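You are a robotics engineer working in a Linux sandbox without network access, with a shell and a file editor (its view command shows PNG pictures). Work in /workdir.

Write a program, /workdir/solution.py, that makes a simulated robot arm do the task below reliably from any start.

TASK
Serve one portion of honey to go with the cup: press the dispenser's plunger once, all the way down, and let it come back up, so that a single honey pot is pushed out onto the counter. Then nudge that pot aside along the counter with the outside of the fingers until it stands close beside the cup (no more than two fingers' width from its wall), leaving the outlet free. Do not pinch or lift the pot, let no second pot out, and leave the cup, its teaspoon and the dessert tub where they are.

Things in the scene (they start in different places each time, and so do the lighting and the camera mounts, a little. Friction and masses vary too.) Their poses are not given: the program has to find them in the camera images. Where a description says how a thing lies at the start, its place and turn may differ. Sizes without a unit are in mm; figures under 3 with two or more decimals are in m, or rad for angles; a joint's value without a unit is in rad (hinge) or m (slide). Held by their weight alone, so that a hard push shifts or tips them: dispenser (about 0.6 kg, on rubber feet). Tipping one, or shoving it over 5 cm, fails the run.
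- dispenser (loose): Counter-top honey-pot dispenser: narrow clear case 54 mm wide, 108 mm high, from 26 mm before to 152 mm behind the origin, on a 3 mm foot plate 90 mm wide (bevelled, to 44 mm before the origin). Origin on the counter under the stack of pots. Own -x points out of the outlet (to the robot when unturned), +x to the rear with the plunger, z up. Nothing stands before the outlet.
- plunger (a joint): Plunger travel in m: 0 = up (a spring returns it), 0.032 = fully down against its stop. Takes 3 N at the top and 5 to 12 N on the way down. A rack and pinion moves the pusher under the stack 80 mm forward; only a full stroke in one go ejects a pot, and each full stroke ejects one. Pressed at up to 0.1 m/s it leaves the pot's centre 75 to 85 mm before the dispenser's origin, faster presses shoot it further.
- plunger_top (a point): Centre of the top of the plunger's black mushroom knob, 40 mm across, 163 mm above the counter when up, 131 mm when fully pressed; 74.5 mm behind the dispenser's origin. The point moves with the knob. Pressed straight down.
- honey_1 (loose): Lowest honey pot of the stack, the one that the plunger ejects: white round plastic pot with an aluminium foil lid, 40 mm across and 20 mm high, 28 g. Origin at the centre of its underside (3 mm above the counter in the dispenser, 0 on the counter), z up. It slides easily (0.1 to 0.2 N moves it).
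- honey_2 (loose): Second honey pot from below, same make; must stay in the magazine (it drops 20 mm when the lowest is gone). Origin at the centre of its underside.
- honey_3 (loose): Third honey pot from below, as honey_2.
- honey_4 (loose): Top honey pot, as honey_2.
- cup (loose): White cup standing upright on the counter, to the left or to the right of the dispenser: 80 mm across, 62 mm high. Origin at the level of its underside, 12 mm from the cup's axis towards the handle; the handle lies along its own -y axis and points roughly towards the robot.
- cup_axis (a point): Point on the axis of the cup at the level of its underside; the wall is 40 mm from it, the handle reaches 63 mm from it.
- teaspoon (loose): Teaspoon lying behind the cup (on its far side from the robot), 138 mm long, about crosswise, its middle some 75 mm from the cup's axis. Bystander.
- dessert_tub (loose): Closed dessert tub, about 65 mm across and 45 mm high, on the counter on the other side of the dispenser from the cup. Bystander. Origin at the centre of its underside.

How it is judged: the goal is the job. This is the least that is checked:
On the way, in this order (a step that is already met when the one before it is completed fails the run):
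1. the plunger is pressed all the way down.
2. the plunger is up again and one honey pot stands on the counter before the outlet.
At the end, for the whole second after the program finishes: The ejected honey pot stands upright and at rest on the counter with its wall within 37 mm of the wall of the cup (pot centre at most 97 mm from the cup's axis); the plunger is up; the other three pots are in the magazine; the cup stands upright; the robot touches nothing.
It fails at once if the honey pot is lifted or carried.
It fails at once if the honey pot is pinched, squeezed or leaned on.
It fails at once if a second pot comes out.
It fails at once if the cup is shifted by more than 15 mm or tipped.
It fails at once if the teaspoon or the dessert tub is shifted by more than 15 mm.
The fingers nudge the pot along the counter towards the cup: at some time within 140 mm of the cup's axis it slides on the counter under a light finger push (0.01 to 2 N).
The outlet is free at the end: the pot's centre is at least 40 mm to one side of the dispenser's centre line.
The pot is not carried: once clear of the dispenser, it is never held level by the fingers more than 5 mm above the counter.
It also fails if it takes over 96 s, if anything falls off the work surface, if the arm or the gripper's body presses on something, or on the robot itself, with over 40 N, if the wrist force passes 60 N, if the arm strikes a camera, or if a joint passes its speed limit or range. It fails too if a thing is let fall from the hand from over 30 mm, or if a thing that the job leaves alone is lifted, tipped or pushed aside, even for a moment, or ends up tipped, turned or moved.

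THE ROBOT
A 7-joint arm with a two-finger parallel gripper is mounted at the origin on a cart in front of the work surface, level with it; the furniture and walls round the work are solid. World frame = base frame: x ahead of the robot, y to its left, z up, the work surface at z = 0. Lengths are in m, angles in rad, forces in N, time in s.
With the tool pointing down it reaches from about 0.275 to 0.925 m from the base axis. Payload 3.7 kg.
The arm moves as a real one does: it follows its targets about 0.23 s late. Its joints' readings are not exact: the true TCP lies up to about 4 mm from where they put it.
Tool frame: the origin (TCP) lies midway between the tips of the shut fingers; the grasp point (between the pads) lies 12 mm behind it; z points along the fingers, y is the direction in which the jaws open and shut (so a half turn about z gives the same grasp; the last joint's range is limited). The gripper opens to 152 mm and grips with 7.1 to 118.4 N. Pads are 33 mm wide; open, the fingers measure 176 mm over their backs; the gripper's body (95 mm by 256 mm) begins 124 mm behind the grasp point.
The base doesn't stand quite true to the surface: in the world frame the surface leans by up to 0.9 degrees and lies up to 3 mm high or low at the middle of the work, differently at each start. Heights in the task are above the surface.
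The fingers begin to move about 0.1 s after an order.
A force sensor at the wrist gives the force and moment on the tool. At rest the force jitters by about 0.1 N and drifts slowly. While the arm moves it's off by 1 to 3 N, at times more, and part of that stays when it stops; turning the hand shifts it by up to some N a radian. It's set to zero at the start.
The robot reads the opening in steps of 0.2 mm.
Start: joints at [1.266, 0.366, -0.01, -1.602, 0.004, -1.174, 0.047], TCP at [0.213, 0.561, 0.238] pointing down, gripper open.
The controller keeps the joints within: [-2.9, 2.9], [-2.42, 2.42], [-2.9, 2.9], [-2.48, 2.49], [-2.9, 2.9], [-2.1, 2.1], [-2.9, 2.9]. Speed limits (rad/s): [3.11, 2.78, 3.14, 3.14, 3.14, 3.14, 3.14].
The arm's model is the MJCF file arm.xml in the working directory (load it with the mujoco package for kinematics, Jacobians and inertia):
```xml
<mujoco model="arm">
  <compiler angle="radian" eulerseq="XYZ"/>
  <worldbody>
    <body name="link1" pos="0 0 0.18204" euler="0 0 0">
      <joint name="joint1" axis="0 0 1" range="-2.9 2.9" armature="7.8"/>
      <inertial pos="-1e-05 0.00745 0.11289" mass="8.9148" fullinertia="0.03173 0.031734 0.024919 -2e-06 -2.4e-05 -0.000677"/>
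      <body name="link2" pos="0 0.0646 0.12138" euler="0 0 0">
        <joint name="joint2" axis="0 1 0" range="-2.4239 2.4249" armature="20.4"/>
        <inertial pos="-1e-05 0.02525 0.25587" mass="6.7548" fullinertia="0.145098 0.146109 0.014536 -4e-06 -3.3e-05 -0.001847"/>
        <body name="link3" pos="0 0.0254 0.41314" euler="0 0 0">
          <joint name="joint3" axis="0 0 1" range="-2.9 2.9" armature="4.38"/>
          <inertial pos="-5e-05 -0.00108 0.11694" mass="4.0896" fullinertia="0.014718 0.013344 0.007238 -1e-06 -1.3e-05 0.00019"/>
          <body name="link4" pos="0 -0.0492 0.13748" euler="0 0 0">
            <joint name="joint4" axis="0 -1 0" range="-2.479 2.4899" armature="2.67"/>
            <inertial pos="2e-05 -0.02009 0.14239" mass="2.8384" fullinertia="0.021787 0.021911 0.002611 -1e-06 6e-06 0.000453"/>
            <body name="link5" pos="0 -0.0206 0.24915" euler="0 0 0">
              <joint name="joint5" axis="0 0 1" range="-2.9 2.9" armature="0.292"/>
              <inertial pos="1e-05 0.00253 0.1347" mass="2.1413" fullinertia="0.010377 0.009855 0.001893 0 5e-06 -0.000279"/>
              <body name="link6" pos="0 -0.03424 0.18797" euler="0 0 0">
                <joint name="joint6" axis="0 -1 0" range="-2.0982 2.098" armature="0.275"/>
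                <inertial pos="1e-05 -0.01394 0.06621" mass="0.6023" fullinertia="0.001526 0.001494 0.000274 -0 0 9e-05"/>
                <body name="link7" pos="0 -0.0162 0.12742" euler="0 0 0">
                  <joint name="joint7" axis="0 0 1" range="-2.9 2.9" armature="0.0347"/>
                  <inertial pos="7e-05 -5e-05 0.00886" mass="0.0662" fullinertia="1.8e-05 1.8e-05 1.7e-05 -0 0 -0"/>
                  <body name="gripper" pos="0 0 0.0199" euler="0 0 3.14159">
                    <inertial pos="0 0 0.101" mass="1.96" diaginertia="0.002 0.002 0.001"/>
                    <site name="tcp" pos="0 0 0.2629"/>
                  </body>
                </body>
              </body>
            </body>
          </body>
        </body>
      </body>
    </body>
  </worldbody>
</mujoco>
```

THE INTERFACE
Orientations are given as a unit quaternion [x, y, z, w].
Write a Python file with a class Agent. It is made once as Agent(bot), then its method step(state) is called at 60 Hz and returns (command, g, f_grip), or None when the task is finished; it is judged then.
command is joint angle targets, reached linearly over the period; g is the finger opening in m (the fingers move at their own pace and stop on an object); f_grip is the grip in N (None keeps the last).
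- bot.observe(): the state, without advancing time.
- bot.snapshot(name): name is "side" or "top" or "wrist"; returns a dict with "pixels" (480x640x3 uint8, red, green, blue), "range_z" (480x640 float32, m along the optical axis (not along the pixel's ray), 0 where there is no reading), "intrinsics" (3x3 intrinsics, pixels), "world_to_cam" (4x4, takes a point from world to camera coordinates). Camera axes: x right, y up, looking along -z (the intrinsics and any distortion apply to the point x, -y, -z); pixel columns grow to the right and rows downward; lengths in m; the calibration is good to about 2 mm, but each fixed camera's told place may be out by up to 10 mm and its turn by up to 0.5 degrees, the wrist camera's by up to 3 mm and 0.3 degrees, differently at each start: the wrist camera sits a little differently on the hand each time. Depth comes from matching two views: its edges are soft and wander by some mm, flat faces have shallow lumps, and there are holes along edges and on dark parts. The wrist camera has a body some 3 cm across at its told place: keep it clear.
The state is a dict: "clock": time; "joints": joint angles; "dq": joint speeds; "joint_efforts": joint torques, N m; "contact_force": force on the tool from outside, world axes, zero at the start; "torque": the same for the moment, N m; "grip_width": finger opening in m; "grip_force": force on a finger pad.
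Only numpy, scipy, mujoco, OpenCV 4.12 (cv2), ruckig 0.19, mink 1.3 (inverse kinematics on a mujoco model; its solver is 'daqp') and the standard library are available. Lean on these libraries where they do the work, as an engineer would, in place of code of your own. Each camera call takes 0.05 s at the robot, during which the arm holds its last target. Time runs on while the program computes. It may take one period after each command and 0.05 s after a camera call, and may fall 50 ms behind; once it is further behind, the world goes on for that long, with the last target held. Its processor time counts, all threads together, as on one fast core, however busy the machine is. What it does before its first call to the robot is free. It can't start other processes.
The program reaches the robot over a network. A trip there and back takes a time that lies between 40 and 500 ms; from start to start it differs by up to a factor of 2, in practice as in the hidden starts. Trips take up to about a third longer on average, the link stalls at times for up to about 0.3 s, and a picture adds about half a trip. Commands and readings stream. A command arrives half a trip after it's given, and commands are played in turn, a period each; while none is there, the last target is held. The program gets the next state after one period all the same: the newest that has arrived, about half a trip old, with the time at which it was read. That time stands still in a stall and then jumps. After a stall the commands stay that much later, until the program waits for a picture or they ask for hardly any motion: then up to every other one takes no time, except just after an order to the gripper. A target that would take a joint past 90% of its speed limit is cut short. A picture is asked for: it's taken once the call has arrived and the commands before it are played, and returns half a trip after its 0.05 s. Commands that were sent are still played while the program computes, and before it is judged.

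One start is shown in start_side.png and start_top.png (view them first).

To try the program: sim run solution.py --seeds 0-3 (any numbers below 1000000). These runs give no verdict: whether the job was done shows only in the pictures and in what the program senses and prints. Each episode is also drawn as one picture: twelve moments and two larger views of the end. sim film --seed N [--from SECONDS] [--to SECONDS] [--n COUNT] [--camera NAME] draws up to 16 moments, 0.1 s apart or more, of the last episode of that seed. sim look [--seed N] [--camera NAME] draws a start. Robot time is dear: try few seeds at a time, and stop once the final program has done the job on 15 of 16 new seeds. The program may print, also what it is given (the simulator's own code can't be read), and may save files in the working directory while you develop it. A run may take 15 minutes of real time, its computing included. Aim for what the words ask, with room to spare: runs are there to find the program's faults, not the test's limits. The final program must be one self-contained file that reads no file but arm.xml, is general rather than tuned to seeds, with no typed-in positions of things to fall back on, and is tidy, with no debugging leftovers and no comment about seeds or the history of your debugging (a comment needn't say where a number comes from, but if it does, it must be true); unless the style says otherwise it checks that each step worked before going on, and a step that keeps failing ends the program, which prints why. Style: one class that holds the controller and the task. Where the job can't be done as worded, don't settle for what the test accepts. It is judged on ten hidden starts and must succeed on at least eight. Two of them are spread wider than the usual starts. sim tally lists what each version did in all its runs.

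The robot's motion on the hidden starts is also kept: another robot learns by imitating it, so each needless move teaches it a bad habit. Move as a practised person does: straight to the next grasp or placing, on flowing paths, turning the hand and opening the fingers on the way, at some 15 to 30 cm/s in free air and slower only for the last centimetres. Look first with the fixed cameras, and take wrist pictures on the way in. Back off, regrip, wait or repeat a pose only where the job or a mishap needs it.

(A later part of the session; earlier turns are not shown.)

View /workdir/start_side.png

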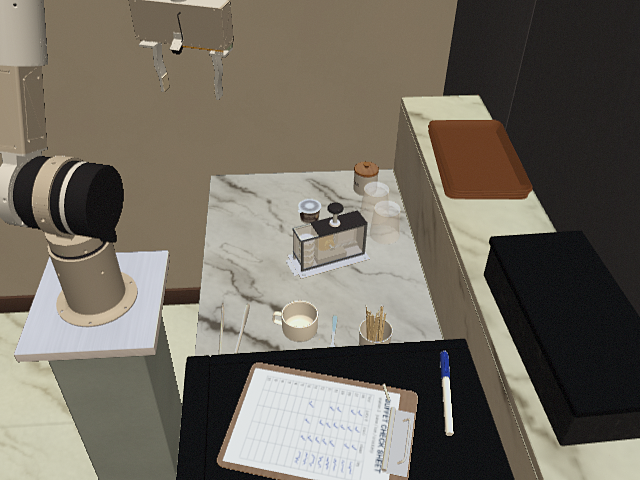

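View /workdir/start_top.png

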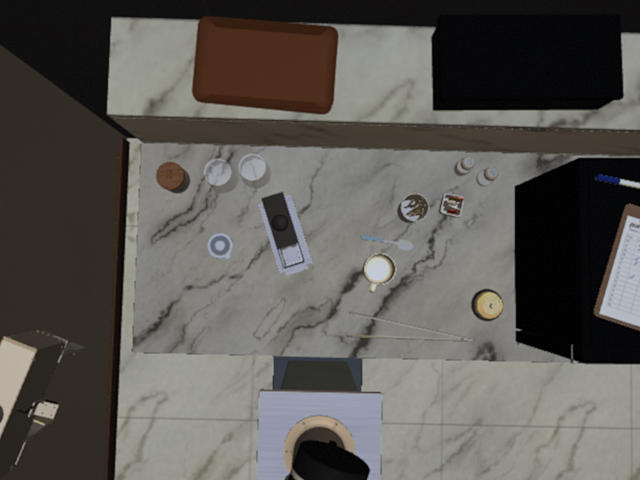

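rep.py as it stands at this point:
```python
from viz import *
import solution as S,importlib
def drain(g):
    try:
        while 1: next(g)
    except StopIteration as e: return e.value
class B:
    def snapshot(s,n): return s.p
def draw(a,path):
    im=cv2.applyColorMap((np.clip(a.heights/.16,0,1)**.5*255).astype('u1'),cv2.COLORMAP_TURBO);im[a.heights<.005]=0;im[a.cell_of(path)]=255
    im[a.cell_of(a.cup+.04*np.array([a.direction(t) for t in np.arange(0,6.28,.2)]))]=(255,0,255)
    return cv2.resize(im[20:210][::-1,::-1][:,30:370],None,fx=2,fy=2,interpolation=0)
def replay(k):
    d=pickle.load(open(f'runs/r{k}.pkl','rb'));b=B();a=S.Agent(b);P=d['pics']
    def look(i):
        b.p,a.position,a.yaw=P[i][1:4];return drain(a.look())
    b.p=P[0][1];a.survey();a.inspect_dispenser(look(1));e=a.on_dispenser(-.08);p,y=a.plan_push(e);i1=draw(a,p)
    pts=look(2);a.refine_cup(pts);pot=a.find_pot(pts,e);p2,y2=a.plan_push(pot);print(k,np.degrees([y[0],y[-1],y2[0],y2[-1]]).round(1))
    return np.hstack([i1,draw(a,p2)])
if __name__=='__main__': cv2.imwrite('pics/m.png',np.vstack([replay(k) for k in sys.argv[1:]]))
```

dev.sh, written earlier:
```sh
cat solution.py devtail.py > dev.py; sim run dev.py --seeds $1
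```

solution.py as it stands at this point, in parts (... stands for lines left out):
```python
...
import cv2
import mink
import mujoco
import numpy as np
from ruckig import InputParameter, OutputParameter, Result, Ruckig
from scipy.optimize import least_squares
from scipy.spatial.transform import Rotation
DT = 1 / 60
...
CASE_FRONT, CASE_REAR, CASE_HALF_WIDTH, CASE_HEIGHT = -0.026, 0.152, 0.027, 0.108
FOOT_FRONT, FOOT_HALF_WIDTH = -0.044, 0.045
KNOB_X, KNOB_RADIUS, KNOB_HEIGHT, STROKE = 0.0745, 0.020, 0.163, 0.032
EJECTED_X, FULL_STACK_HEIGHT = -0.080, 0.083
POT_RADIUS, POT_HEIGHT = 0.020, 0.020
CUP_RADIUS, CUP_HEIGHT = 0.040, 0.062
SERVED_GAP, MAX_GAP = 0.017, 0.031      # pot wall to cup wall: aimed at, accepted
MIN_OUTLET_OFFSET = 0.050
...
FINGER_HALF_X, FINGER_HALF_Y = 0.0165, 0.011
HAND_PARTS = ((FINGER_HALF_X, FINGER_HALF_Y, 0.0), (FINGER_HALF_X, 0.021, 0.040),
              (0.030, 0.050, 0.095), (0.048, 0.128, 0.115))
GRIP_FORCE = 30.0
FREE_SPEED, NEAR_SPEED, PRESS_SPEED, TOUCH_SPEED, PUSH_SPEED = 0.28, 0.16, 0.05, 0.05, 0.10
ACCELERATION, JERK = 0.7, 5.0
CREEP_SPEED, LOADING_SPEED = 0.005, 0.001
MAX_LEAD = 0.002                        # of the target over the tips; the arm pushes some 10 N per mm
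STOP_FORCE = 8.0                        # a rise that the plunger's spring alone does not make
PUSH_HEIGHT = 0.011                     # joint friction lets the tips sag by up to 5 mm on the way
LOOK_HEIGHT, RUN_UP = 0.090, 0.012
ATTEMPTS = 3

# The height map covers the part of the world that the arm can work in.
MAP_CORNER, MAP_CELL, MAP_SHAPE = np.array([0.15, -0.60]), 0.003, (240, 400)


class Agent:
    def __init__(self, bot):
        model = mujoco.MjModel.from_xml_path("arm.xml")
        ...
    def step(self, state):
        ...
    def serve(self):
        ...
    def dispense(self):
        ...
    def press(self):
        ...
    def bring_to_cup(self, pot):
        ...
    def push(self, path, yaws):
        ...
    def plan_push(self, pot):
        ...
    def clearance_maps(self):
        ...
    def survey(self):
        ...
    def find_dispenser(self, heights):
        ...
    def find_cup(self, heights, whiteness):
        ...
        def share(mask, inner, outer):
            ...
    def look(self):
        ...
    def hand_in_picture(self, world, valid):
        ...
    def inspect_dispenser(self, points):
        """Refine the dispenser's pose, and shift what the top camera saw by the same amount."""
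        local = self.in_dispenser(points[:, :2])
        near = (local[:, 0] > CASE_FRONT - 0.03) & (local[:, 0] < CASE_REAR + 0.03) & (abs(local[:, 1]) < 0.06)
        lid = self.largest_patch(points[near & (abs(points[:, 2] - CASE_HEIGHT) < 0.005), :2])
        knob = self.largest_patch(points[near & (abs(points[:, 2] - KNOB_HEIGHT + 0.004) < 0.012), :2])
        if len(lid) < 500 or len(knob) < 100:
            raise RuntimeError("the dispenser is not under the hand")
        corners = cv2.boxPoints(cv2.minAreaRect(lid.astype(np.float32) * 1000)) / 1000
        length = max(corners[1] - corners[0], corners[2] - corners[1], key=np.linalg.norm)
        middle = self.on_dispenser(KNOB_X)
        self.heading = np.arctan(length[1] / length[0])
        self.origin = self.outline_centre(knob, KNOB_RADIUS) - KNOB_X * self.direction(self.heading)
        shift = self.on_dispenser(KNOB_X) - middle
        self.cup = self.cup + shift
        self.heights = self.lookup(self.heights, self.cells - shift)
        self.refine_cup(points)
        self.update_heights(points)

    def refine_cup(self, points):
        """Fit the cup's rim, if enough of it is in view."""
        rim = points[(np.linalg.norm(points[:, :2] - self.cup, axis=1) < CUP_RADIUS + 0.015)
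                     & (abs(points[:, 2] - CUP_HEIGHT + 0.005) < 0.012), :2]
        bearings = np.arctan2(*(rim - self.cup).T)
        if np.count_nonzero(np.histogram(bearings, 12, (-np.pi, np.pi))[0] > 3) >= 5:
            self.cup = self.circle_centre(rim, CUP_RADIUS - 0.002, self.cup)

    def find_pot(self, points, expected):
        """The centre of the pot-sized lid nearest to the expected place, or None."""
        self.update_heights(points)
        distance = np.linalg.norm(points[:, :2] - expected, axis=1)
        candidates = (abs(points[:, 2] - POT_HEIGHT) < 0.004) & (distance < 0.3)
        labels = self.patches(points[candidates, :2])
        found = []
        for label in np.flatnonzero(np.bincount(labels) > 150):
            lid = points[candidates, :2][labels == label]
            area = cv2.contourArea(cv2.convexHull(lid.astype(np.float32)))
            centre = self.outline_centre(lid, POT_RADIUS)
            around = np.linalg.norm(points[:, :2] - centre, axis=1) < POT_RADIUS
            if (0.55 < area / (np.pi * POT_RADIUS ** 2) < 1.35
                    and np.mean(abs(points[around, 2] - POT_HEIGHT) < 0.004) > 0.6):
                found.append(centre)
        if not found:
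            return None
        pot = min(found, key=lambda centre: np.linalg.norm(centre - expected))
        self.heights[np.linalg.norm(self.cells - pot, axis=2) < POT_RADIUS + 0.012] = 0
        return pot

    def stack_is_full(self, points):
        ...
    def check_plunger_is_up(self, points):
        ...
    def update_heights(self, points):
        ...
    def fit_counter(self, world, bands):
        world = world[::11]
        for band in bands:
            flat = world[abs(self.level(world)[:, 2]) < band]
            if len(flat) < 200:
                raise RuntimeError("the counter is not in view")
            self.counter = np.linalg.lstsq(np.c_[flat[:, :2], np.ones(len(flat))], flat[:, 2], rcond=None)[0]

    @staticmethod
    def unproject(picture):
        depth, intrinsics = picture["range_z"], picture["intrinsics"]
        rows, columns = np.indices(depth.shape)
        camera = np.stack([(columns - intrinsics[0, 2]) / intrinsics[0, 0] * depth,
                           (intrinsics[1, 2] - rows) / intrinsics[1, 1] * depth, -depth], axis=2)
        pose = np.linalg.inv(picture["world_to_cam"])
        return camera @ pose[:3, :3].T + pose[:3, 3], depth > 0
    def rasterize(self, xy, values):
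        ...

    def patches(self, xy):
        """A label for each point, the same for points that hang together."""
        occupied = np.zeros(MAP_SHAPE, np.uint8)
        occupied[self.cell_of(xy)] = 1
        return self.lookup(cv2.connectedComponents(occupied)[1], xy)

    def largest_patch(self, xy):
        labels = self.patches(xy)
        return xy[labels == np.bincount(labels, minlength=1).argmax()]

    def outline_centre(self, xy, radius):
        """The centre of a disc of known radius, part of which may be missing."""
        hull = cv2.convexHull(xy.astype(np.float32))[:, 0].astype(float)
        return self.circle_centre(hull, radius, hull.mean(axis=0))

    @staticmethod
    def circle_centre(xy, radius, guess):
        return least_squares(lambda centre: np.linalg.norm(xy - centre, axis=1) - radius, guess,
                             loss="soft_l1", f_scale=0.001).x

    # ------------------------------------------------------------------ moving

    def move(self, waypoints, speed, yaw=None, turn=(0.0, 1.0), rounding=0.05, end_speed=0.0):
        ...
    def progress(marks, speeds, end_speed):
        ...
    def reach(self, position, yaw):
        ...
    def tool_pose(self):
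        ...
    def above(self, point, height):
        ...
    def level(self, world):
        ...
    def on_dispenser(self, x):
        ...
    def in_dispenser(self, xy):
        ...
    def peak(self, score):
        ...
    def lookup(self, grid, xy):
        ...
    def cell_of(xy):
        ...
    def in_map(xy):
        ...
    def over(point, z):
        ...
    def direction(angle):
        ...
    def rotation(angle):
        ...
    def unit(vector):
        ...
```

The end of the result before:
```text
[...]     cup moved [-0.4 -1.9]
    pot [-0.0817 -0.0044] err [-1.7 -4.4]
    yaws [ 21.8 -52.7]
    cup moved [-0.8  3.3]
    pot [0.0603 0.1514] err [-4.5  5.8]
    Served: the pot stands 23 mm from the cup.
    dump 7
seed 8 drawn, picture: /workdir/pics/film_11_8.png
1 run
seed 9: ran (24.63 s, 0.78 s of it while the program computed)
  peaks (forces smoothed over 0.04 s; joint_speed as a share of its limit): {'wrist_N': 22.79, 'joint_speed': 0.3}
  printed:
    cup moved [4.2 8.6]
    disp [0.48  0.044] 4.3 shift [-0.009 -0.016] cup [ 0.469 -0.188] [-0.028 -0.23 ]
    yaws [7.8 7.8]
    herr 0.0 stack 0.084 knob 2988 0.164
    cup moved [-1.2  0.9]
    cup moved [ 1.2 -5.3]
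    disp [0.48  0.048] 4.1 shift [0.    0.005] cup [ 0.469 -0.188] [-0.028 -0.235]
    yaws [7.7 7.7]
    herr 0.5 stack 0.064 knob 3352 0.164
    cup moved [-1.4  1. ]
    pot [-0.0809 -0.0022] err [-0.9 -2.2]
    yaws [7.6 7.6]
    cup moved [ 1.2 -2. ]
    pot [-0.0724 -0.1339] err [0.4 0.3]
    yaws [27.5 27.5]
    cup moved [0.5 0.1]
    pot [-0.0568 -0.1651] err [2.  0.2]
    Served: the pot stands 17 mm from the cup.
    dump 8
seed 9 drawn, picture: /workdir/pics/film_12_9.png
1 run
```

```bash
cd /workdir; cat > kn.py <<'E'
from rep import *
ims=[]
for k,i in((8,1),(8,3),(7,1),(4,1),(3,1),(6,1)):
    d=pickle.load(open(f'runs/r{k}.pkl','rb'));b=B();a=S.Agent(b);P=d['pics']
    b.p=P[0][1];a.survey();b.p,a.position,a.yaw=P[i][1:4];p=drain(a.look());a.inspect_dispenser(p)
    l=a.in_dispenser(p[:,:2]);im=np.zeros((660,300,3),'u1');m=(abs(l[:,1])<.049)&(l[:,0]>-.04)&(l[:,0]<.17)&(p[:,2]>.07)
    c=cv2.applyColorMap((np.clip((p[m,2]-.07)/.1,0,1)*255).astype('u1')[:,None],cv2.COLORMAP_TURBO)[:,0]
    px=lambda x,y:(int(150-y*3000),int(530-x*3000))
    for q,cc in zip(l[m],c): cv2.circle(im,px(*q),1,cc.tolist(),-1)
    cv2.circle(im,px(.0745,0),60,(255,255,255));cv2.rectangle(im,px(-.026,-.027),px(.152,.027),(255,255,255));ims.append(im)
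cv2.imwrite('pics/m.png',np.hstack(ims))
E
python kn.py
```

View /workdir/pics/m.png

View /workdir/pics/film_11_8.png

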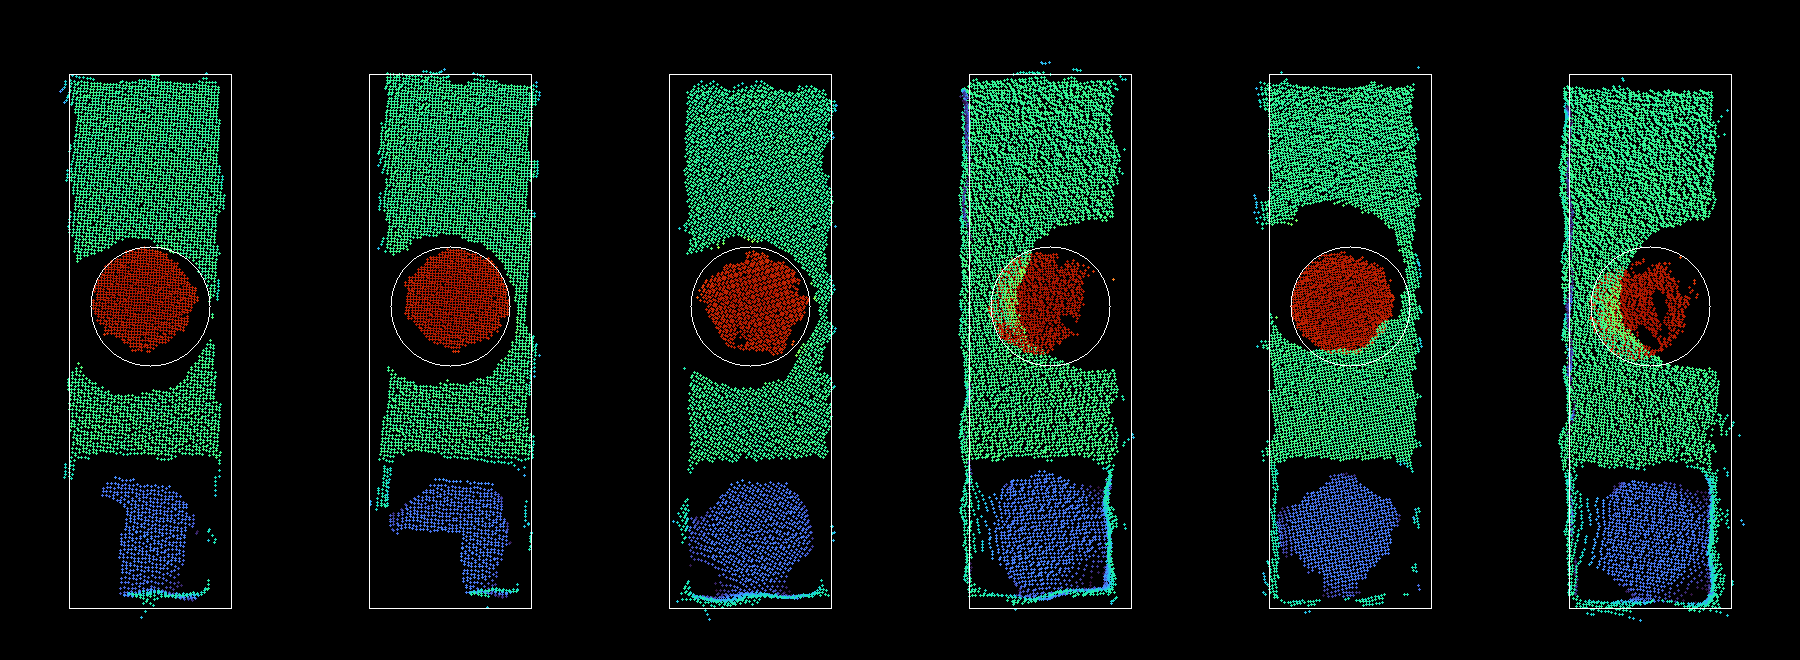

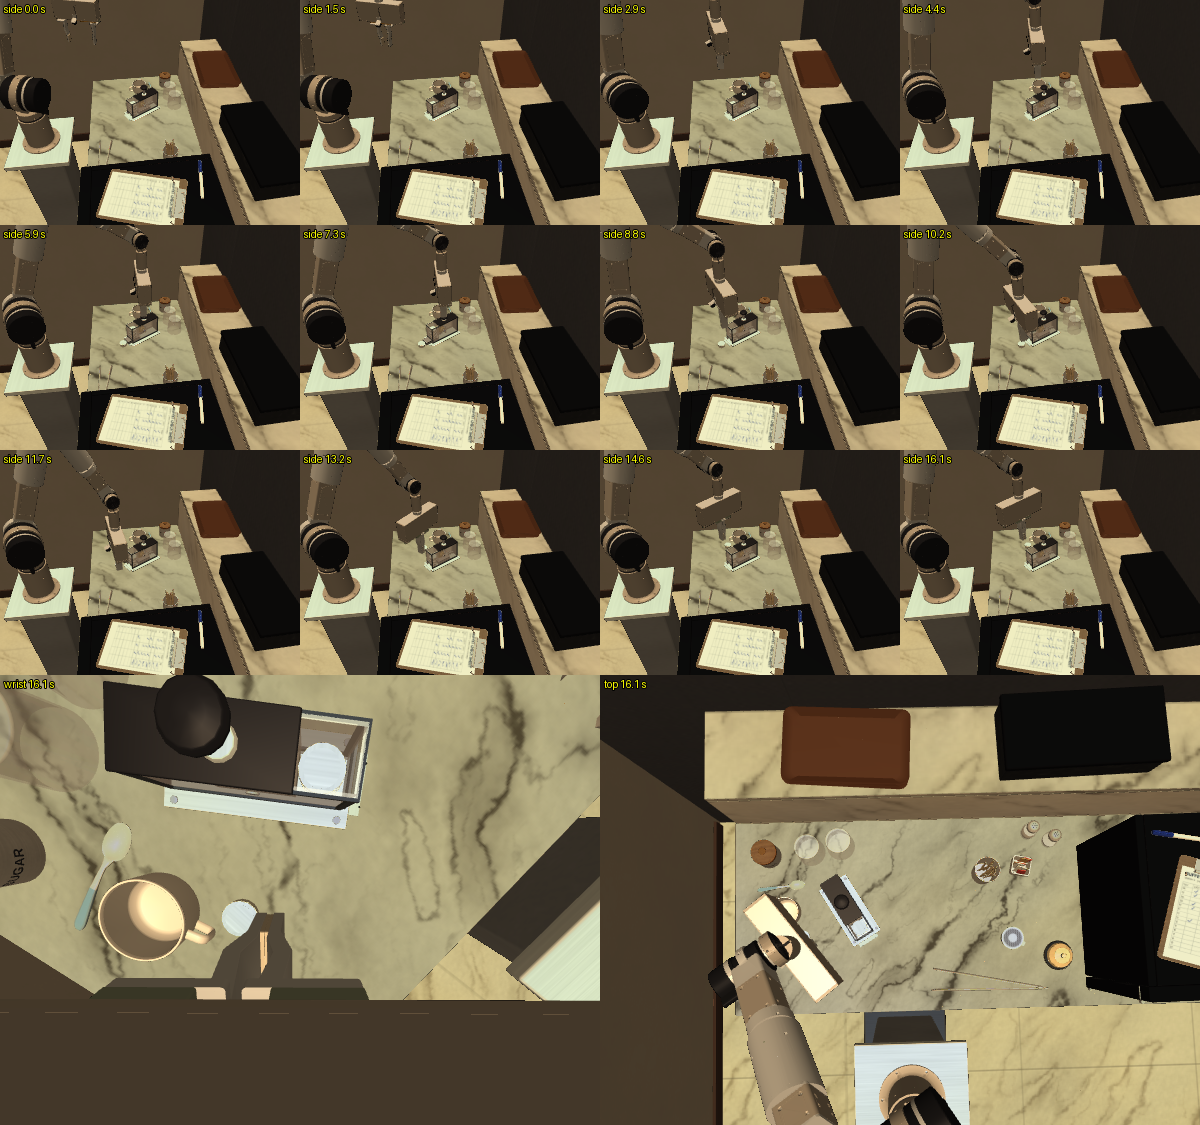

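```bash
cd /workdir; python - <<'E'
s=open('solution.py').read()
def rep(a,b):
    global s
    assert a in s,a; s=s.replace(a,b)
def between(a,b,new):
    global s
    i=s.index(a);j=s.index(b,i);s=s[:i]+new+s[j:]
between('        local = self.in_dispenser(points[:, :2])\n        near','        self.cup = self.cup + shift','''        lid = self.on_case(points[abs(points[:, 2] - CASE_HEIGHT) < 0.005, :2])
        knob = self.on_case(points[abs(points[:, 2] - KNOB_HEIGHT + 0.004) < 0.012, :2])
        if len(lid) < 300:
            raise RuntimeError("the dispenser is not in the wrist camera's picture")

        def extent(xy, heading):
            return np.percentile(xy @ self.rotation(heading), (0.5, 99.5), axis=0)

        before = self.on_dispenser(KNOB_X)
        self.heading = min(self.heading + np.radians(np.arange(-8, 8.1, 0.5)),
                           key=lambda heading: np.ptp(extent(lid, heading)[:, 1]))
        (_, right), (rear, left) = extent(lid, self.heading)
        along = [rear + EDGE_LOSS - CASE_REAR]
        if len(knob) > 150:     # it is black, and may give little depth
            along.append(extent(knob, self.heading)[:, 0].mean() - KNOB_X)
        self.origin = self.rotation(self.heading) @ [np.mean(along), (left + right) / 2]
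        shift = self.on_dispenser(KNOB_X) - before
''')
rep('''    def refine_cup(''','''    def on_case(self, xy):
        """Those points that hang together with some over the middle of the case."""
        local = abs(self.in_dispenser(xy) - [KNOB_X, 0])
        labels = self.patches(xy)
        return xy[np.isin(labels, labels[(local[:, 0] < 0.045) & (local[:, 1] < 0.015)])]

    def refine_cup(''')
between('    def largest_patch','    @staticmethod\n    def circle_centre','')
rep("cv2.connectedComponents(occupied)[1]","cv2.connectedComponents(cv2.dilate(occupied, np.ones((2, 2), np.uint8)))[1]")
between('        distance = np.linalg.norm(points[:, :2] - expected','            around =','''        level_with_lid = points[abs(points[:, 2] - POT_HEIGHT) < 0.004, :2]
        labels = self.patches(level_with_lid)
        found = []
        for label in np.flatnonzero(np.bincount(labels) > 150):
            outline = cv2.convexHull(level_with_lid[labels == label].astype(np.float32))[:, 0]
            area = cv2.contourArea(outline)
            centre = self.circle_centre(outline, POT_RADIUS - 0.001, outline.mean(axis=0, dtype=float))
''')
rep('''            if (0.55 < area / (np.pi * POT_RADIUS ** 2) < 1.35
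                    and np.mean(abs(points[around, 2] - POT_HEIGHT) < 0.004) > 0.6):
''','''            flat = np.count_nonzero(abs(points[around, 2] - POT_HEIGHT) < 0.004) > 0.6 * np.count_nonzero(around)
            if flat and 0.45 < area / (np.pi * POT_RADIUS ** 2) < 1.35:
''')
rep("ATTEMPTS = 3\n","ATTEMPTS = 3\nEDGE_LOSS = 0.003                       # the rim of a face that is dropped as smeared depth\n")
open('solution.py','w').write(s)
E
python kn.py; cat > pt.py <<'E'
from rep import *
import glob
rows=[]
for k in range(1,9):
    d=pickle.load(open(f'runs/r{k}.pkl','rb'));b=B();a=S.Agent(b);P=d['pics']
    def look(i):
        b.p,a.position,a.yaw=P[i][1:4];return drain(a.look())
    b.p=P[0][1];a.survey();a.inspect_dispenser(look(1));col=[]
    for i in(4 if k==8 else 2,-1):
        p=look(i);c=a.find_pot(p,a.position[:2]);l=(p[:,:2]-c)@a.rotation(a.yaw);m=(abs(l).max(1)<.033)&(abs(p[:,2]-.02)<.004)
        im=np.zeros((200,200,3),'u1')
        for q in l[m]: cv2.circle(im,(int(100-q[1]*3000),int(100-q[0]*3000)),1,(0,200,0),-1)
        cv2.circle(im,(100,100),60,(255,255,255));col.append(im);print(k,a.in_dispenser(c).round(4),round(cv2.contourArea(cv2.convexHull(l[m].astype('f4')))/np.pi/4e-4,2))
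    rows.append(np.vstack(col))
m=cv2.imread('pics/m.png');r=np.hstack(rows);cv2.imwrite('pics/m.png',np.vstack([m,np.pad(r,((0,0),(0,200),(0,0)))]))
E
python pt.py
```

View /workdir/pics/m.png

```text
1 [-0.0811 -0.0009] 0.83
1 [-0.1732  0.1813] 0.87
2 [-0.0798  0.0033] 0.84
2 [-0.0594  0.2979] 0.85
3 [-0.0796  0.0002] 0.85
3 [-0.1228 -0.2023] 0.87
4 [-0.0782  0.0002] 0.88
4 [-0.1082  0.3141] 0.8
5 [-0.0796  0.0031] 0.84
5 [-0.0513 -0.217 ] 0.84
6 [-0.0795 -0.001 ] 0.88
6 [-0.0794  0.327 ] 0.86
7 [-0.0805 -0.0026] 0.8
7 [0.0606 0.1535] 0.69
8 [-0.0811  0.0007] 0.84
8 [-0.0569 -0.1621] 0.83
```

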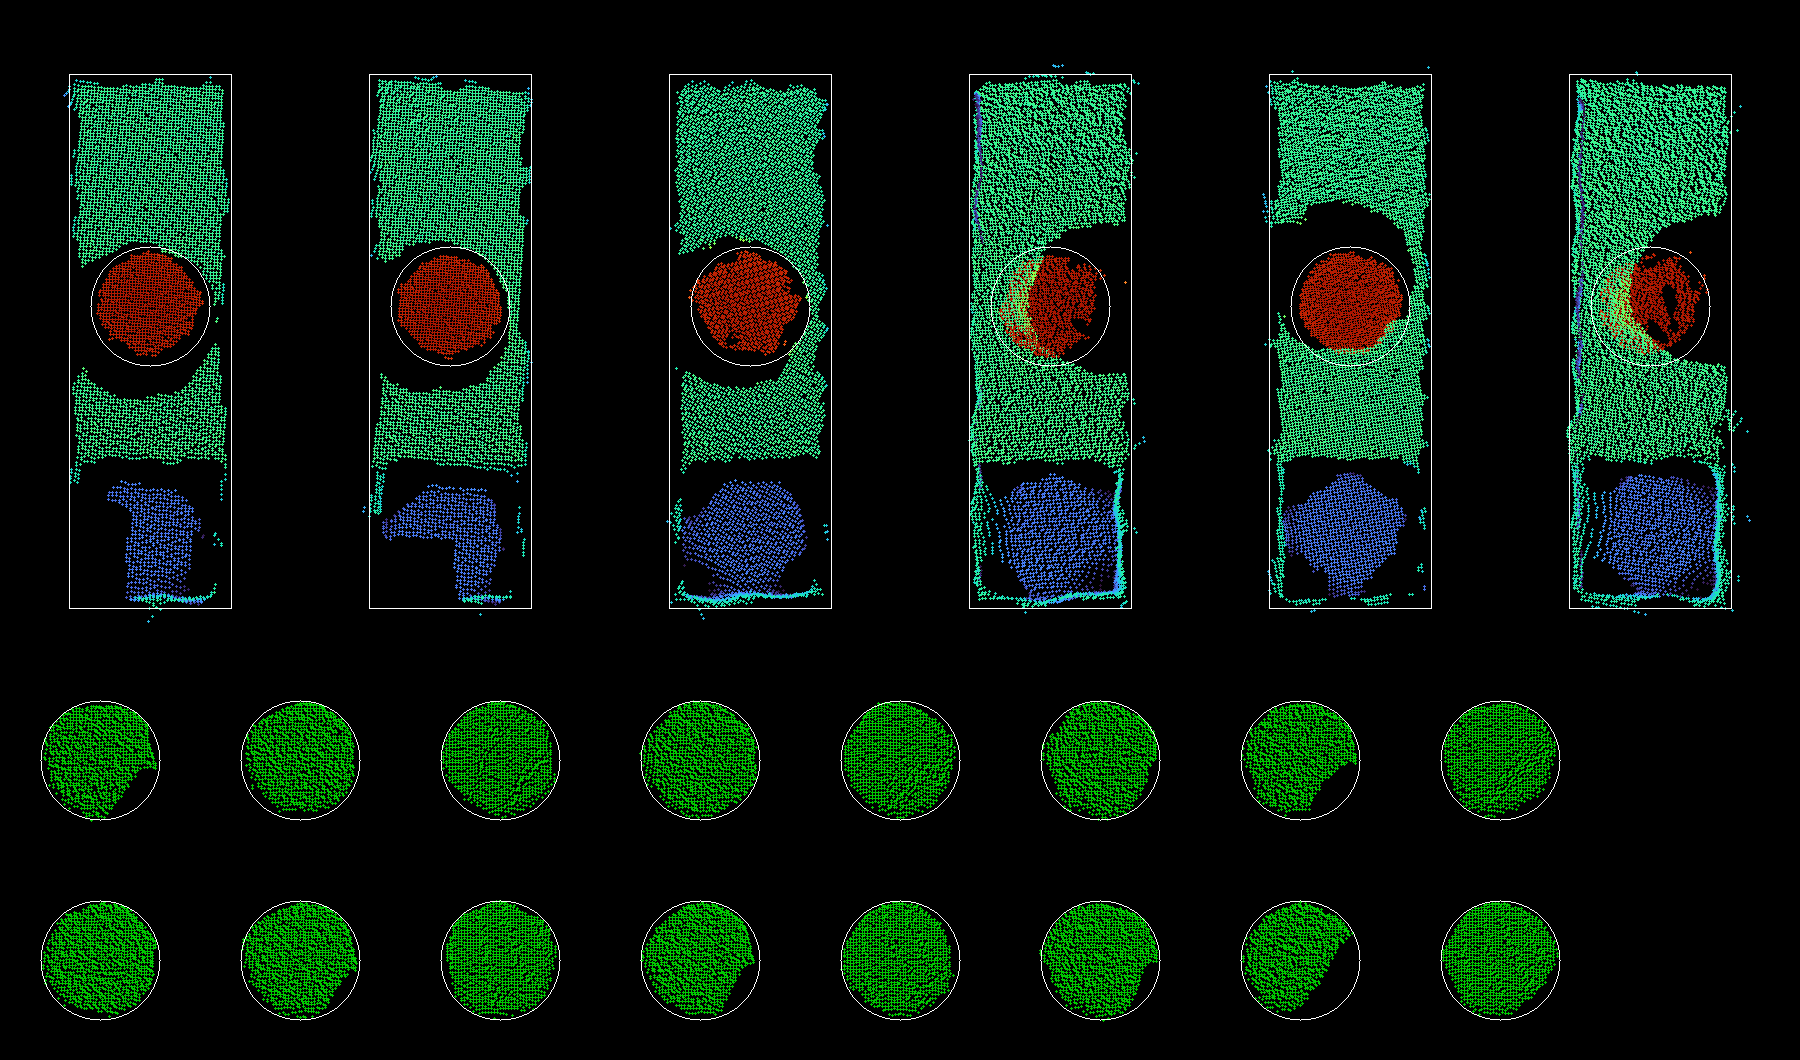

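```bash
cd /workdir; python - <<'E'
s=open('solution.py').read()
a='''        level_with_lid = points[abs(points[:, 2] - POT_HEIGHT) < 0.004, :2]
'''
assert a in s
s=s.replace(a,'''        points = points[(np.linalg.norm(points[:, :2] - expected, axis=1) < 0.2)
                        & (np.linalg.norm(points[:, :2] - self.cup, axis=1) > CUP_RADIUS + 0.004)]
'''+a)
open('solution.py','w').write(s)
E
sed -n 1,345p solution.py; sh dev.sh 8
```

```text
"""Serve one honey pot: press the dispenser's plunger, then nudge the pot beside the cup.

Both are done with the fingers shut and the hand pointing down: the finger tips press the knob and the
flat back of one finger pushes the pot. Lengths are in m; heights are above the counter.
"""
import cv2
import mink
import mujoco
import numpy as np
from ruckig import InputParameter, OutputParameter, Result, Ruckig
from scipy.optimize import least_squares
from scipy.spatial.transform import Rotation

DT = 1 / 60

# The dispenser, in its own frame (x to the rear).
CASE_FRONT, CASE_REAR, CASE_HALF_WIDTH, CASE_HEIGHT = -0.026, 0.152, 0.027, 0.108
FOOT_FRONT, FOOT_HALF_WIDTH = -0.044, 0.045
KNOB_X, KNOB_RADIUS, KNOB_HEIGHT, STROKE = 0.0745, 0.020, 0.163, 0.032
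EJECTED_X, FULL_STACK_HEIGHT = -0.080, 0.083

POT_RADIUS, POT_HEIGHT = 0.020, 0.020
CUP_RADIUS, CUP_HEIGHT = 0.040, 0.062
SERVED_GAP, MAX_GAP = 0.017, 0.031      # pot wall to cup wall: aimed at, accepted
MIN_OUTLET_OFFSET = 0.050

# The shut hand, in the tool frame: half sizes in x and y, and how far above the tips each part begins.
FINGER_HALF_X, FINGER_HALF_Y = 0.0165, 0.011
HAND_PARTS = ((FINGER_HALF_X, FINGER_HALF_Y, 0.0), (FINGER_HALF_X, 0.021, 0.040),
              (0.030, 0.050, 0.095), (0.048, 0.128, 0.115))
GRIP_FORCE = 30.0

FREE_SPEED, NEAR_SPEED, PRESS_SPEED, TOUCH_SPEED, PUSH_SPEED = 0.28, 0.16, 0.05, 0.05, 0.10
ACCELERATION, JERK = 0.7, 5.0
CREEP_SPEED, LOADING_SPEED = 0.005, 0.001
MAX_LEAD = 0.002                        # of the target over the tips; the arm pushes some 10 N per mm
STOP_FORCE = 8.0                        # a rise that the plunger's spring alone does not make
PUSH_HEIGHT = 0.011                     # joint friction lets the tips sag by up to 5 mm on the way
LOOK_HEIGHT, RUN_UP = 0.090, 0.012
ATTEMPTS = 3
EDGE_LOSS = 0.003                       # the rim of a face that is dropped as smeared depth

# The height map covers the part of the world that the arm can work in.
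MAP_CORNER, MAP_CELL, MAP_SHAPE = np.array([0.15, -0.60]), 0.003, (240, 400)


class Agent:
    def __init__(self, bot):
        model = mujoco.MjModel.from_xml_path("arm.xml")
        self.command = mink.Configuration(model)
        self.reading = mink.Configuration(model)
        self.tool_task = mink.FrameTask("tcp", "site", position_cost=1.0, orientation_cost=1.0)
        self.elbow_task = mink.PostureTask(model, cost=[0, 0, 0.01, 0, 0, 0, 0])
        self.limits = [mink.ConfigurationLimit(model)]
        self.cells = MAP_CORNER + MAP_CELL * np.indices(MAP_SHAPE).transpose(1, 2, 0)
        self.bot = bot
        self.state = None
        self.position = self.yaw = None             # the commanded tool pose
        self.counter = None                         # z = a x + b y + c
        self.origin = self.heading = None           # of the dispenser
        self.cup = self.heights = None
        self.height_error = 0.0                     # of the wrist camera, felt at the plunger's stop
        self.task = self.serve()

    def step(self, state):
        self.state = state
        try:
            joints = next(self.task, None)
        except RuntimeError as reason:
            print(f"Stopped: {reason}")
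            return None
        return None if joints is None else (joints, 0.0, GRIP_FORCE)

    # ------------------------------------------------------------------ the task

    def serve(self):
        self.command.update(self.state["joints"])
        self.elbow_task.set_target(self.command.q)
        self.position, axes = self.tool_pose()
        self.yaw = np.arctan2(axes[1, 0], axes[0, 0])
        self.survey()
        pot = yield from self.dispense()
        yield from self.bring_to_cup(pot)

    def dispense(self):
        """Press until a pot is out and return its place; ends with the hand above the start of the push."""
        for attempt in range(ATTEMPTS):
            # On the way in, short of the knob, the wrist camera sees both the dispenser and the cup.
            knob = self.on_dispenser(KNOB_X)
            short = np.clip(self.cup + [0.08, -0.24] - knob, [-0.13, 0.0], [-0.05, 0.14])
            viewpoint = self.above(knob + short, KNOB_HEIGHT + 0.065)
            rise = [self.over(self.position, viewpoint[2])] if attempt else []
            # At yaw 0 the hand's long side lies along the counter, clear of the wall behind it.
            yield from self.move([*rise, viewpoint], FREE_SPEED, yaw=0.0)
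            self.inspect_dispenser((yield from self.look()))
            expected = self.on_dispenser(EJECTED_X)
            path, yaws = self.plan_push(expected)
            yield from self.press()

            clear = self.above(self.position, KNOB_HEIGHT + 0.035)
            yield from self.move([clear, self.above(path[0], KNOB_HEIGHT), self.above(path[0], LOOK_HEIGHT)],
                                 [NEAR_SPEED, FREE_SPEED, FREE_SPEED], yaw=yaws[0], turn=(0.2, 0.95))
            points = yield from self.look()
            self.check_plunger_is_up(points)
            self.refine_cup(points)
            pot = self.find_pot(points, expected)
            if pot is not None and self.in_dispenser(pot)[0] < FOOT_FRONT - POT_RADIUS / 2:
                return pot
            if not self.stack_is_full(points):
                raise RuntimeError("a pot has left the stack, but none stands before the outlet")
        raise RuntimeError("the dispenser gives no pot")

    def press(self):
        """Push the knob straight down in one stroke, creeping the last millimetres until the stop is felt."""
        knob = self.on_dispenser(KNOB_X)
        bottom = self.above(knob, KNOB_HEIGHT - STROKE)
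        way = [self.above(knob, KNOB_HEIGHT + 0.050), self.above(knob, KNOB_HEIGHT + 0.005), bottom + [0, 0, 0.003]]
        yield from self.move(way, [NEAR_SPEED, NEAR_SPEED, PRESS_SPEED], end_speed=CREEP_SPEED)
        spring_force = np.inf
        while self.position[2] > bottom[2] - 0.010:
            tips, force = self.tool_pose()[0][2], self.state["contact_force"][2]
            if tips < bottom[2] + STROKE / 2:
                spring_force = min(spring_force, force)
            if force > spring_force + STOP_FORCE:
                self.height_error += np.clip(tips - bottom[2], -0.006, 0.006)
                return
            # The readings come late, so the target must not run far ahead of them.
            speed = CREEP_SPEED if self.position[2] > min(bottom[2], tips - MAX_LEAD) else LOADING_SPEED
            yield self.reach(self.position - [0, 0, speed * DT], self.yaw)

    def bring_to_cup(self, pot):
        for _ in range(ATTEMPTS):
            path, yaws = self.plan_push(pot)
            expected = yield from self.push(path, yaws)
            points = yield from self.look()
            self.refine_cup(points)
            pot = self.find_pot(points, expected)
            if pot is None:
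                raise RuntimeError("no upright honey pot is in view after the push")
            gap = np.linalg.norm(pot - self.cup) - CUP_RADIUS - POT_RADIUS
            if gap < MAX_GAP and abs(self.in_dispenser(pot)[1]) > MIN_OUTLET_OFFSET:
                print(f"Served: the pot stands {gap * 1000:.0f} mm from the cup.")
                return
        raise RuntimeError("the pot does not get to the cup")

    def push(self, path, yaws):
        """Come down behind the pot, slide it along the path and rise away; returns where it should be."""
        ahead = self.unit(path[-1] - path[-2])
        if np.linalg.norm(path[0] - self.position[:2]) > 0.025:
            yield from self.move([self.above(path[0], LOOK_HEIGHT)], FREE_SPEED, yaw=yaws[0])
        way = [self.above(path[0], 0.045), *(self.above(point, PUSH_HEIGHT) for point in path)]
        speeds = [NEAR_SPEED, NEAR_SPEED, TOUCH_SPEED] + [PUSH_SPEED] * (len(path) - 2)
        yield from self.move(way, speeds, yaw=[yaws[0], *yaws], rounding=0.012)
        back = path[-1] - 0.012 * ahead
        yield from self.move([self.above(back, PUSH_HEIGHT + 0.008), self.above(back, LOOK_HEIGHT)], NEAR_SPEED)
        return path[-1] + (FINGER_HALF_Y + POT_RADIUS) * ahead

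    # ------------------------------------------------------------------ planning the push

    def plan_push(self, pot):
        """The finger's path and the hand's yaws for the shortest, straightest push with room all round.

        The candidates are straight lines and gentle arcs from the pot to places round the cup. The back
        of the finger stays square to the path.
        """
        room = self.clearance_maps()
        towards_pot = np.arctan2(*(pot - self.cup)[::-1])
        side = np.sign(np.sin(towards_pot + np.pi - self.heading))
        t = np.linspace(0, 1, 25)[:, None]
        best_cost, best = np.inf, None
        for swing in np.radians(np.arange(-60, 61, 10)):
            goal = self.cup + (CUP_RADIUS + POT_RADIUS + SERVED_GAP) * self.direction(towards_pot + swing)
            if abs(self.in_dispenser(goal)[1]) < MIN_OUTLET_OFFSET + 0.01:
                continue
            chord = goal - pot
            for bend in np.linspace(-0.4, 0.4, 17):
                middle = pot + chord / 2 + bend * np.array([-chord[1], chord[0]])
                centres = (1 - t) ** 2 * pot + 2 * t * (1 - t) * middle + t ** 2 * goal
                ahead = self.unit((1 - t) * (middle - pot) + t * (goal - middle))
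                path = centres - (FINGER_HALF_Y + POT_RADIUS) * ahead
                path, ahead = np.vstack([path[0] - RUN_UP * ahead[0], path]), np.vstack([ahead[0], ahead])
                across = side * ahead[:, ::-1] * [1, -1]
                clearance = (self.lookup(room[0], centres) - POT_RADIUS)[1:]
                for (half_x, half_y, _), distances in zip(HAND_PARTS, room):
                    x, y = np.meshgrid(np.linspace(-half_x, half_x, 3), np.linspace(-half_y, half_y, 7))
                    spots = path + x.reshape(-1, 1, 1) * across + y.reshape(-1, 1, 1) * ahead
                    clearance = np.append(clearance, self.lookup(distances, spots).min(axis=0))
                tightness = np.maximum(0.014 - clearance, 0)
                cost = np.linalg.norm(chord) + 0.25 * abs(bend) + 10 * tightness.max() + tightness.sum()
                if cost < best_cost and clearance.min() > 0.001:
                    best_cost, best = cost, (path, np.unwrap(np.arctan2(across[:, 1], across[:, 0])))
        if best is None:
            raise RuntimeError("there is no free way for the pot to the cup")
        return best

    def clearance_maps(self):
        """For each part of the hand, every cell's distance to the nearest thing high enough to meet it."""
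        heights = cv2.medianBlur(self.heights, 3)
        _, labels, stats, _ = cv2.connectedComponentsWithStats((heights > 0.005).astype(np.uint8))
        heights[stats[labels, cv2.CC_STAT_AREA] < 12] = 0       # specks of depth noise
        x, y = self.in_dispenser(self.cells).transpose(2, 0, 1)
        heights[(x > EJECTED_X - 0.02) & (x < CASE_REAR) & (abs(y) < FOOT_HALF_WIDTH)] = 0
        heights[(x > FOOT_FRONT) & (x < CASE_REAR + 0.01) & (abs(y) < FOOT_HALF_WIDTH)] = PUSH_HEIGHT
        heights[(x > CASE_FRONT) & (x < CASE_REAR) & (abs(y) < CASE_HALF_WIDTH)] = CASE_HEIGHT
        heights[np.hypot(x - KNOB_X, y) < KNOB_RADIUS] = KNOB_HEIGHT
        heights[np.linalg.norm(self.cells - self.cup, axis=2) < CUP_RADIUS] = CUP_HEIGHT
        return [MAP_CELL * cv2.distanceTransform((heights < begins + 0.005).astype(np.uint8), cv2.DIST_L2, 5)
                for _, _, begins in HAND_PARTS]

    # ------------------------------------------------------------------ seeing

    def survey(self):
        """Find the counter, the dispenser and the cup in the top camera's picture."""
        picture = self.bot.snapshot("top")
        world, valid = self.unproject(picture)
        valid &= self.in_map(world[..., :2])
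        self.counter = np.zeros(3)
        self.fit_counter(world[valid], bands=(0.03, 0.015, 0.008))
        points = self.level(world[valid])
        heights = self.rasterize(points[:, :2], points[:, 2])
        self.find_dispenser(heights)
        self.find_cup(heights, self.rasterize(points[:, :2], picture["pixels"][valid].min(axis=1)))
        # This camera's lumps and speckle must not pass for things on the counter.
        flat = (abs(heights) < 0.01).astype(np.float32)
        heights = np.nan_to_num(heights)
        lumps = cv2.blur(heights * flat, (15, 15)) / (cv2.blur(flat, (15, 15)) + 1e-3)
        self.heights = cv2.medianBlur(heights - lumps, 3)

    def find_dispenser(self, heights):
        """Match a case-sized block with bare counter round it, at every likely heading."""
        tall = ((heights > 0.07) & (heights < 0.19)).astype(np.float32)
        evidence = tall - (heights < 0.04)
        offsets = MAP_CELL * (np.indices((81, 81)).transpose(1, 2, 0) - 40)
        best = -np.inf
        for heading in np.radians(np.arange(-72, 73, 4)):
            local = abs(offsets @ self.rotation(heading))
            outside = np.max(local - [(CASE_REAR - CASE_FRONT) / 2, CASE_HALF_WIDTH], axis=2)
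            block, margin = outside < 0, (outside > 0.003) & (outside < 0.021)
            template = (block / block.sum() - margin / margin.sum()).astype(np.float32)
            score = cv2.filter2D(evidence, -1, template, borderType=cv2.BORDER_CONSTANT)
            if score.max() > best:
                best, self.heading = score.max(), heading
                self.origin = self.peak(score) - (CASE_REAR + CASE_FRONT) / 2 * self.direction(heading)
        if best < 1.0:
            raise RuntimeError("the dispenser is not in the top camera's picture")

    def find_cup(self, heights, whiteness):
        """Match a low, white, hollow ring of the cup's size."""
        radius = MAP_CELL * np.hypot(*(np.indices((45, 45)) - 22))

        def share(mask, inner, outer):
            zone = ((radius >= inner) & (radius < outer)).astype(np.float32)
            return cv2.filter2D(mask.astype(np.float32), -1, zone / zone.sum())

        low, raised = heights < 0.018, (heights > 0.018) & (heights < CUP_HEIGHT + 0.012)
        white = whiteness > 1.15 * np.median(whiteness[abs(heights) < 0.005])
        score = (share(raised, 0.032, 0.043) - share(low, 0.032, 0.043) + share(low, 0.0, 0.022)
                 + share(low, 0.050, 0.062) + share(white, 0.0, CUP_RADIUS) - 3 * share(heights > 0.08, 0.0, 0.05))
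        if score.max() < 2.0:
            raise RuntimeError("the cup is not in the top camera's picture")
        self.cup = self.peak(score)

    def look(self):
        """Take a wrist picture once the hand is still; returns its points as x, y and height."""
        for _ in range(10):
            yield self.command.q
        picture = self.bot.snapshot("wrist")
        world, valid = self.unproject(picture)
        depth = picture["range_z"]
        window = np.ones((5, 5), np.uint8)
        relief = cv2.dilate(depth, window) - cv2.erode(np.where(valid, depth, np.float32(9)), window)
        # Depth is smeared at steps, and widely so next to the hand's own outline.
        valid &= (relief < 0.06 * depth) & ~self.hand_in_picture(world, valid)
        world = world[valid & self.in_map(world[..., :2])]
        self.fit_counter(world, bands=(0.025, 0.008, 0.003))
        return self.level(world)

    def hand_in_picture(self, world, valid):
        aside = abs((world[..., :2] - self.position[:2]) @ self.rotation(self.yaw))
        rise = world[..., 2] - self.position[2]
        mask = np.zeros(valid.shape, np.uint8)
        for (half_x, half_y, begins), smear in zip(HAND_PARTS, (9, 9, 25, 25)):
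            part = (aside[..., 0] < half_x + 0.008) & (aside[..., 1] < half_y + 0.008) & (rise > begins - 0.01)
            mask |= cv2.dilate((part & valid).astype(np.uint8), np.ones((smear, smear), np.uint8))
        return mask.astype(bool)

    def inspect_dispenser(self, points):
        """Refine the dispenser's pose, and shift what the top camera saw by the same amount."""
        lid = self.on_case(points[abs(points[:, 2] - CASE_HEIGHT) < 0.005, :2])
        knob = self.on_case(points[abs(points[:, 2] - KNOB_HEIGHT + 0.004) < 0.012, :2])
        if len(lid) < 300:
            raise RuntimeError("the dispenser is not in the wrist camera's picture")

        def extent(xy, heading):
            return np.percentile(xy @ self.rotation(heading), (0.5, 99.5), axis=0)

        before = self.on_dispenser(KNOB_X)
        self.heading = min(self.heading + np.radians(np.arange(-8, 8.1, 0.5)),
                           key=lambda heading: np.ptp(extent(lid, heading)[:, 1]))
        (_, right), (rear, left) = extent(lid, self.heading)
        along = [rear + EDGE_LOSS - CASE_REAR]
        if len(knob) > 150:     # it is black, and may give little depth
            along.append(extent(knob, self.heading)[:, 0].mean() - KNOB_X)
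        self.origin = self.rotation(self.heading) @ [np.mean(along), (left + right) / 2]
        shift = self.on_dispenser(KNOB_X) - before
        self.cup = self.cup + shift
        self.heights = self.lookup(self.heights, self.cells - shift)
        self.refine_cup(points)
        self.update_heights(points)

    def on_case(self, xy):
        """Those points that hang together with some over the middle of the case."""
        local = abs(self.in_dispenser(xy) - [KNOB_X, 0])
        labels = self.patches(xy)
        return xy[np.isin(labels, labels[(local[:, 0] < 0.045) & (local[:, 1] < 0.015)])]

    def refine_cup(self, points):
        """Fit the cup's rim, if enough of it is in view."""
        rim = points[(np.linalg.norm(points[:, :2] - self.cup, axis=1) < CUP_RADIUS + 0.015)
                     & (abs(points[:, 2] - CUP_HEIGHT + 0.005) < 0.012), :2]
        bearings = np.arctan2(*(rim - self.cup).T)
        if np.count_nonzero(np.histogram(bearings, 12, (-np.pi, np.pi))[0] > 3) >= 5:
            self.cup = self.circle_centre(rim, CUP_RADIUS - 0.002, self.cup)

    def find_pot(self, points, expected):
        """The centre of the pot-sized lid nearest to the expected place, or None."""
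        self.update_heights(points)
        points = points[(np.linalg.norm(points[:, :2] - expected, axis=1) < 0.2)
                        & (np.linalg.norm(points[:, :2] - self.cup, axis=1) > CUP_RADIUS + 0.004)]
        level_with_lid = points[abs(points[:, 2] - POT_HEIGHT) < 0.004, :2]
        labels = self.patches(level_with_lid)
        found = []
        for label in np.flatnonzero(np.bincount(labels) > 150):
            outline = cv2.convexHull(level_with_lid[labels == label].astype(np.float32))[:, 0]
            area = cv2.contourArea(outline)
            centre = self.circle_centre(outline, POT_RADIUS - 0.001, outline.mean(axis=0, dtype=float))
            around = np.linalg.norm(points[:, :2] - centre, axis=1) < POT_RADIUS
            flat = np.count_nonzero(abs(points[around, 2] - POT_HEIGHT) < 0.004) > 0.6 * np.count_nonzero(around)
            if flat and 0.45 < area / (np.pi * POT_RADIUS ** 2) < 1.35:
                found.append(centre)
        if not found:
            return None
        pot = min(found, key=lambda centre: np.linalg.norm(centre - expected))
        self.heights[np.linalg.norm(self.cells - pot, axis=2) < POT_RADIUS + 0.012] = 0
        return pot
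seed 8: ran (16.14 s, 0.45 s of it while the program computed)
  peaks (forces smoothed over 0.04 s; joint_speed as a share of its limit): {'wrist_N': 23.18, 'joint_speed': 0.3}
  printed:
    cup moved [ 4.3 -0.2]
    disp [0.481 0.133] 29.5 shift [ 0.003 -0.003] cup [0.531 0.335] [0.143 0.151]
    yaws [ 23.1 -54.2]
    herr -1.8 stack 0.064 knob 3480 0.163
    cup moved [0. 0.]
    pot [-0.0806 -0.0028] err [-0.6 -2.8]
    yaws [ 23.4 -53.9]
    cup moved [-1.4  1.6]
    pot [0.0625 0.1558] err [-3.   6.4]
    Served: the pot stands 20 mm from the cup.
    dump 9
seed 8 drawn, picture: /workdir/pics/film_13_8.png
1 run
```

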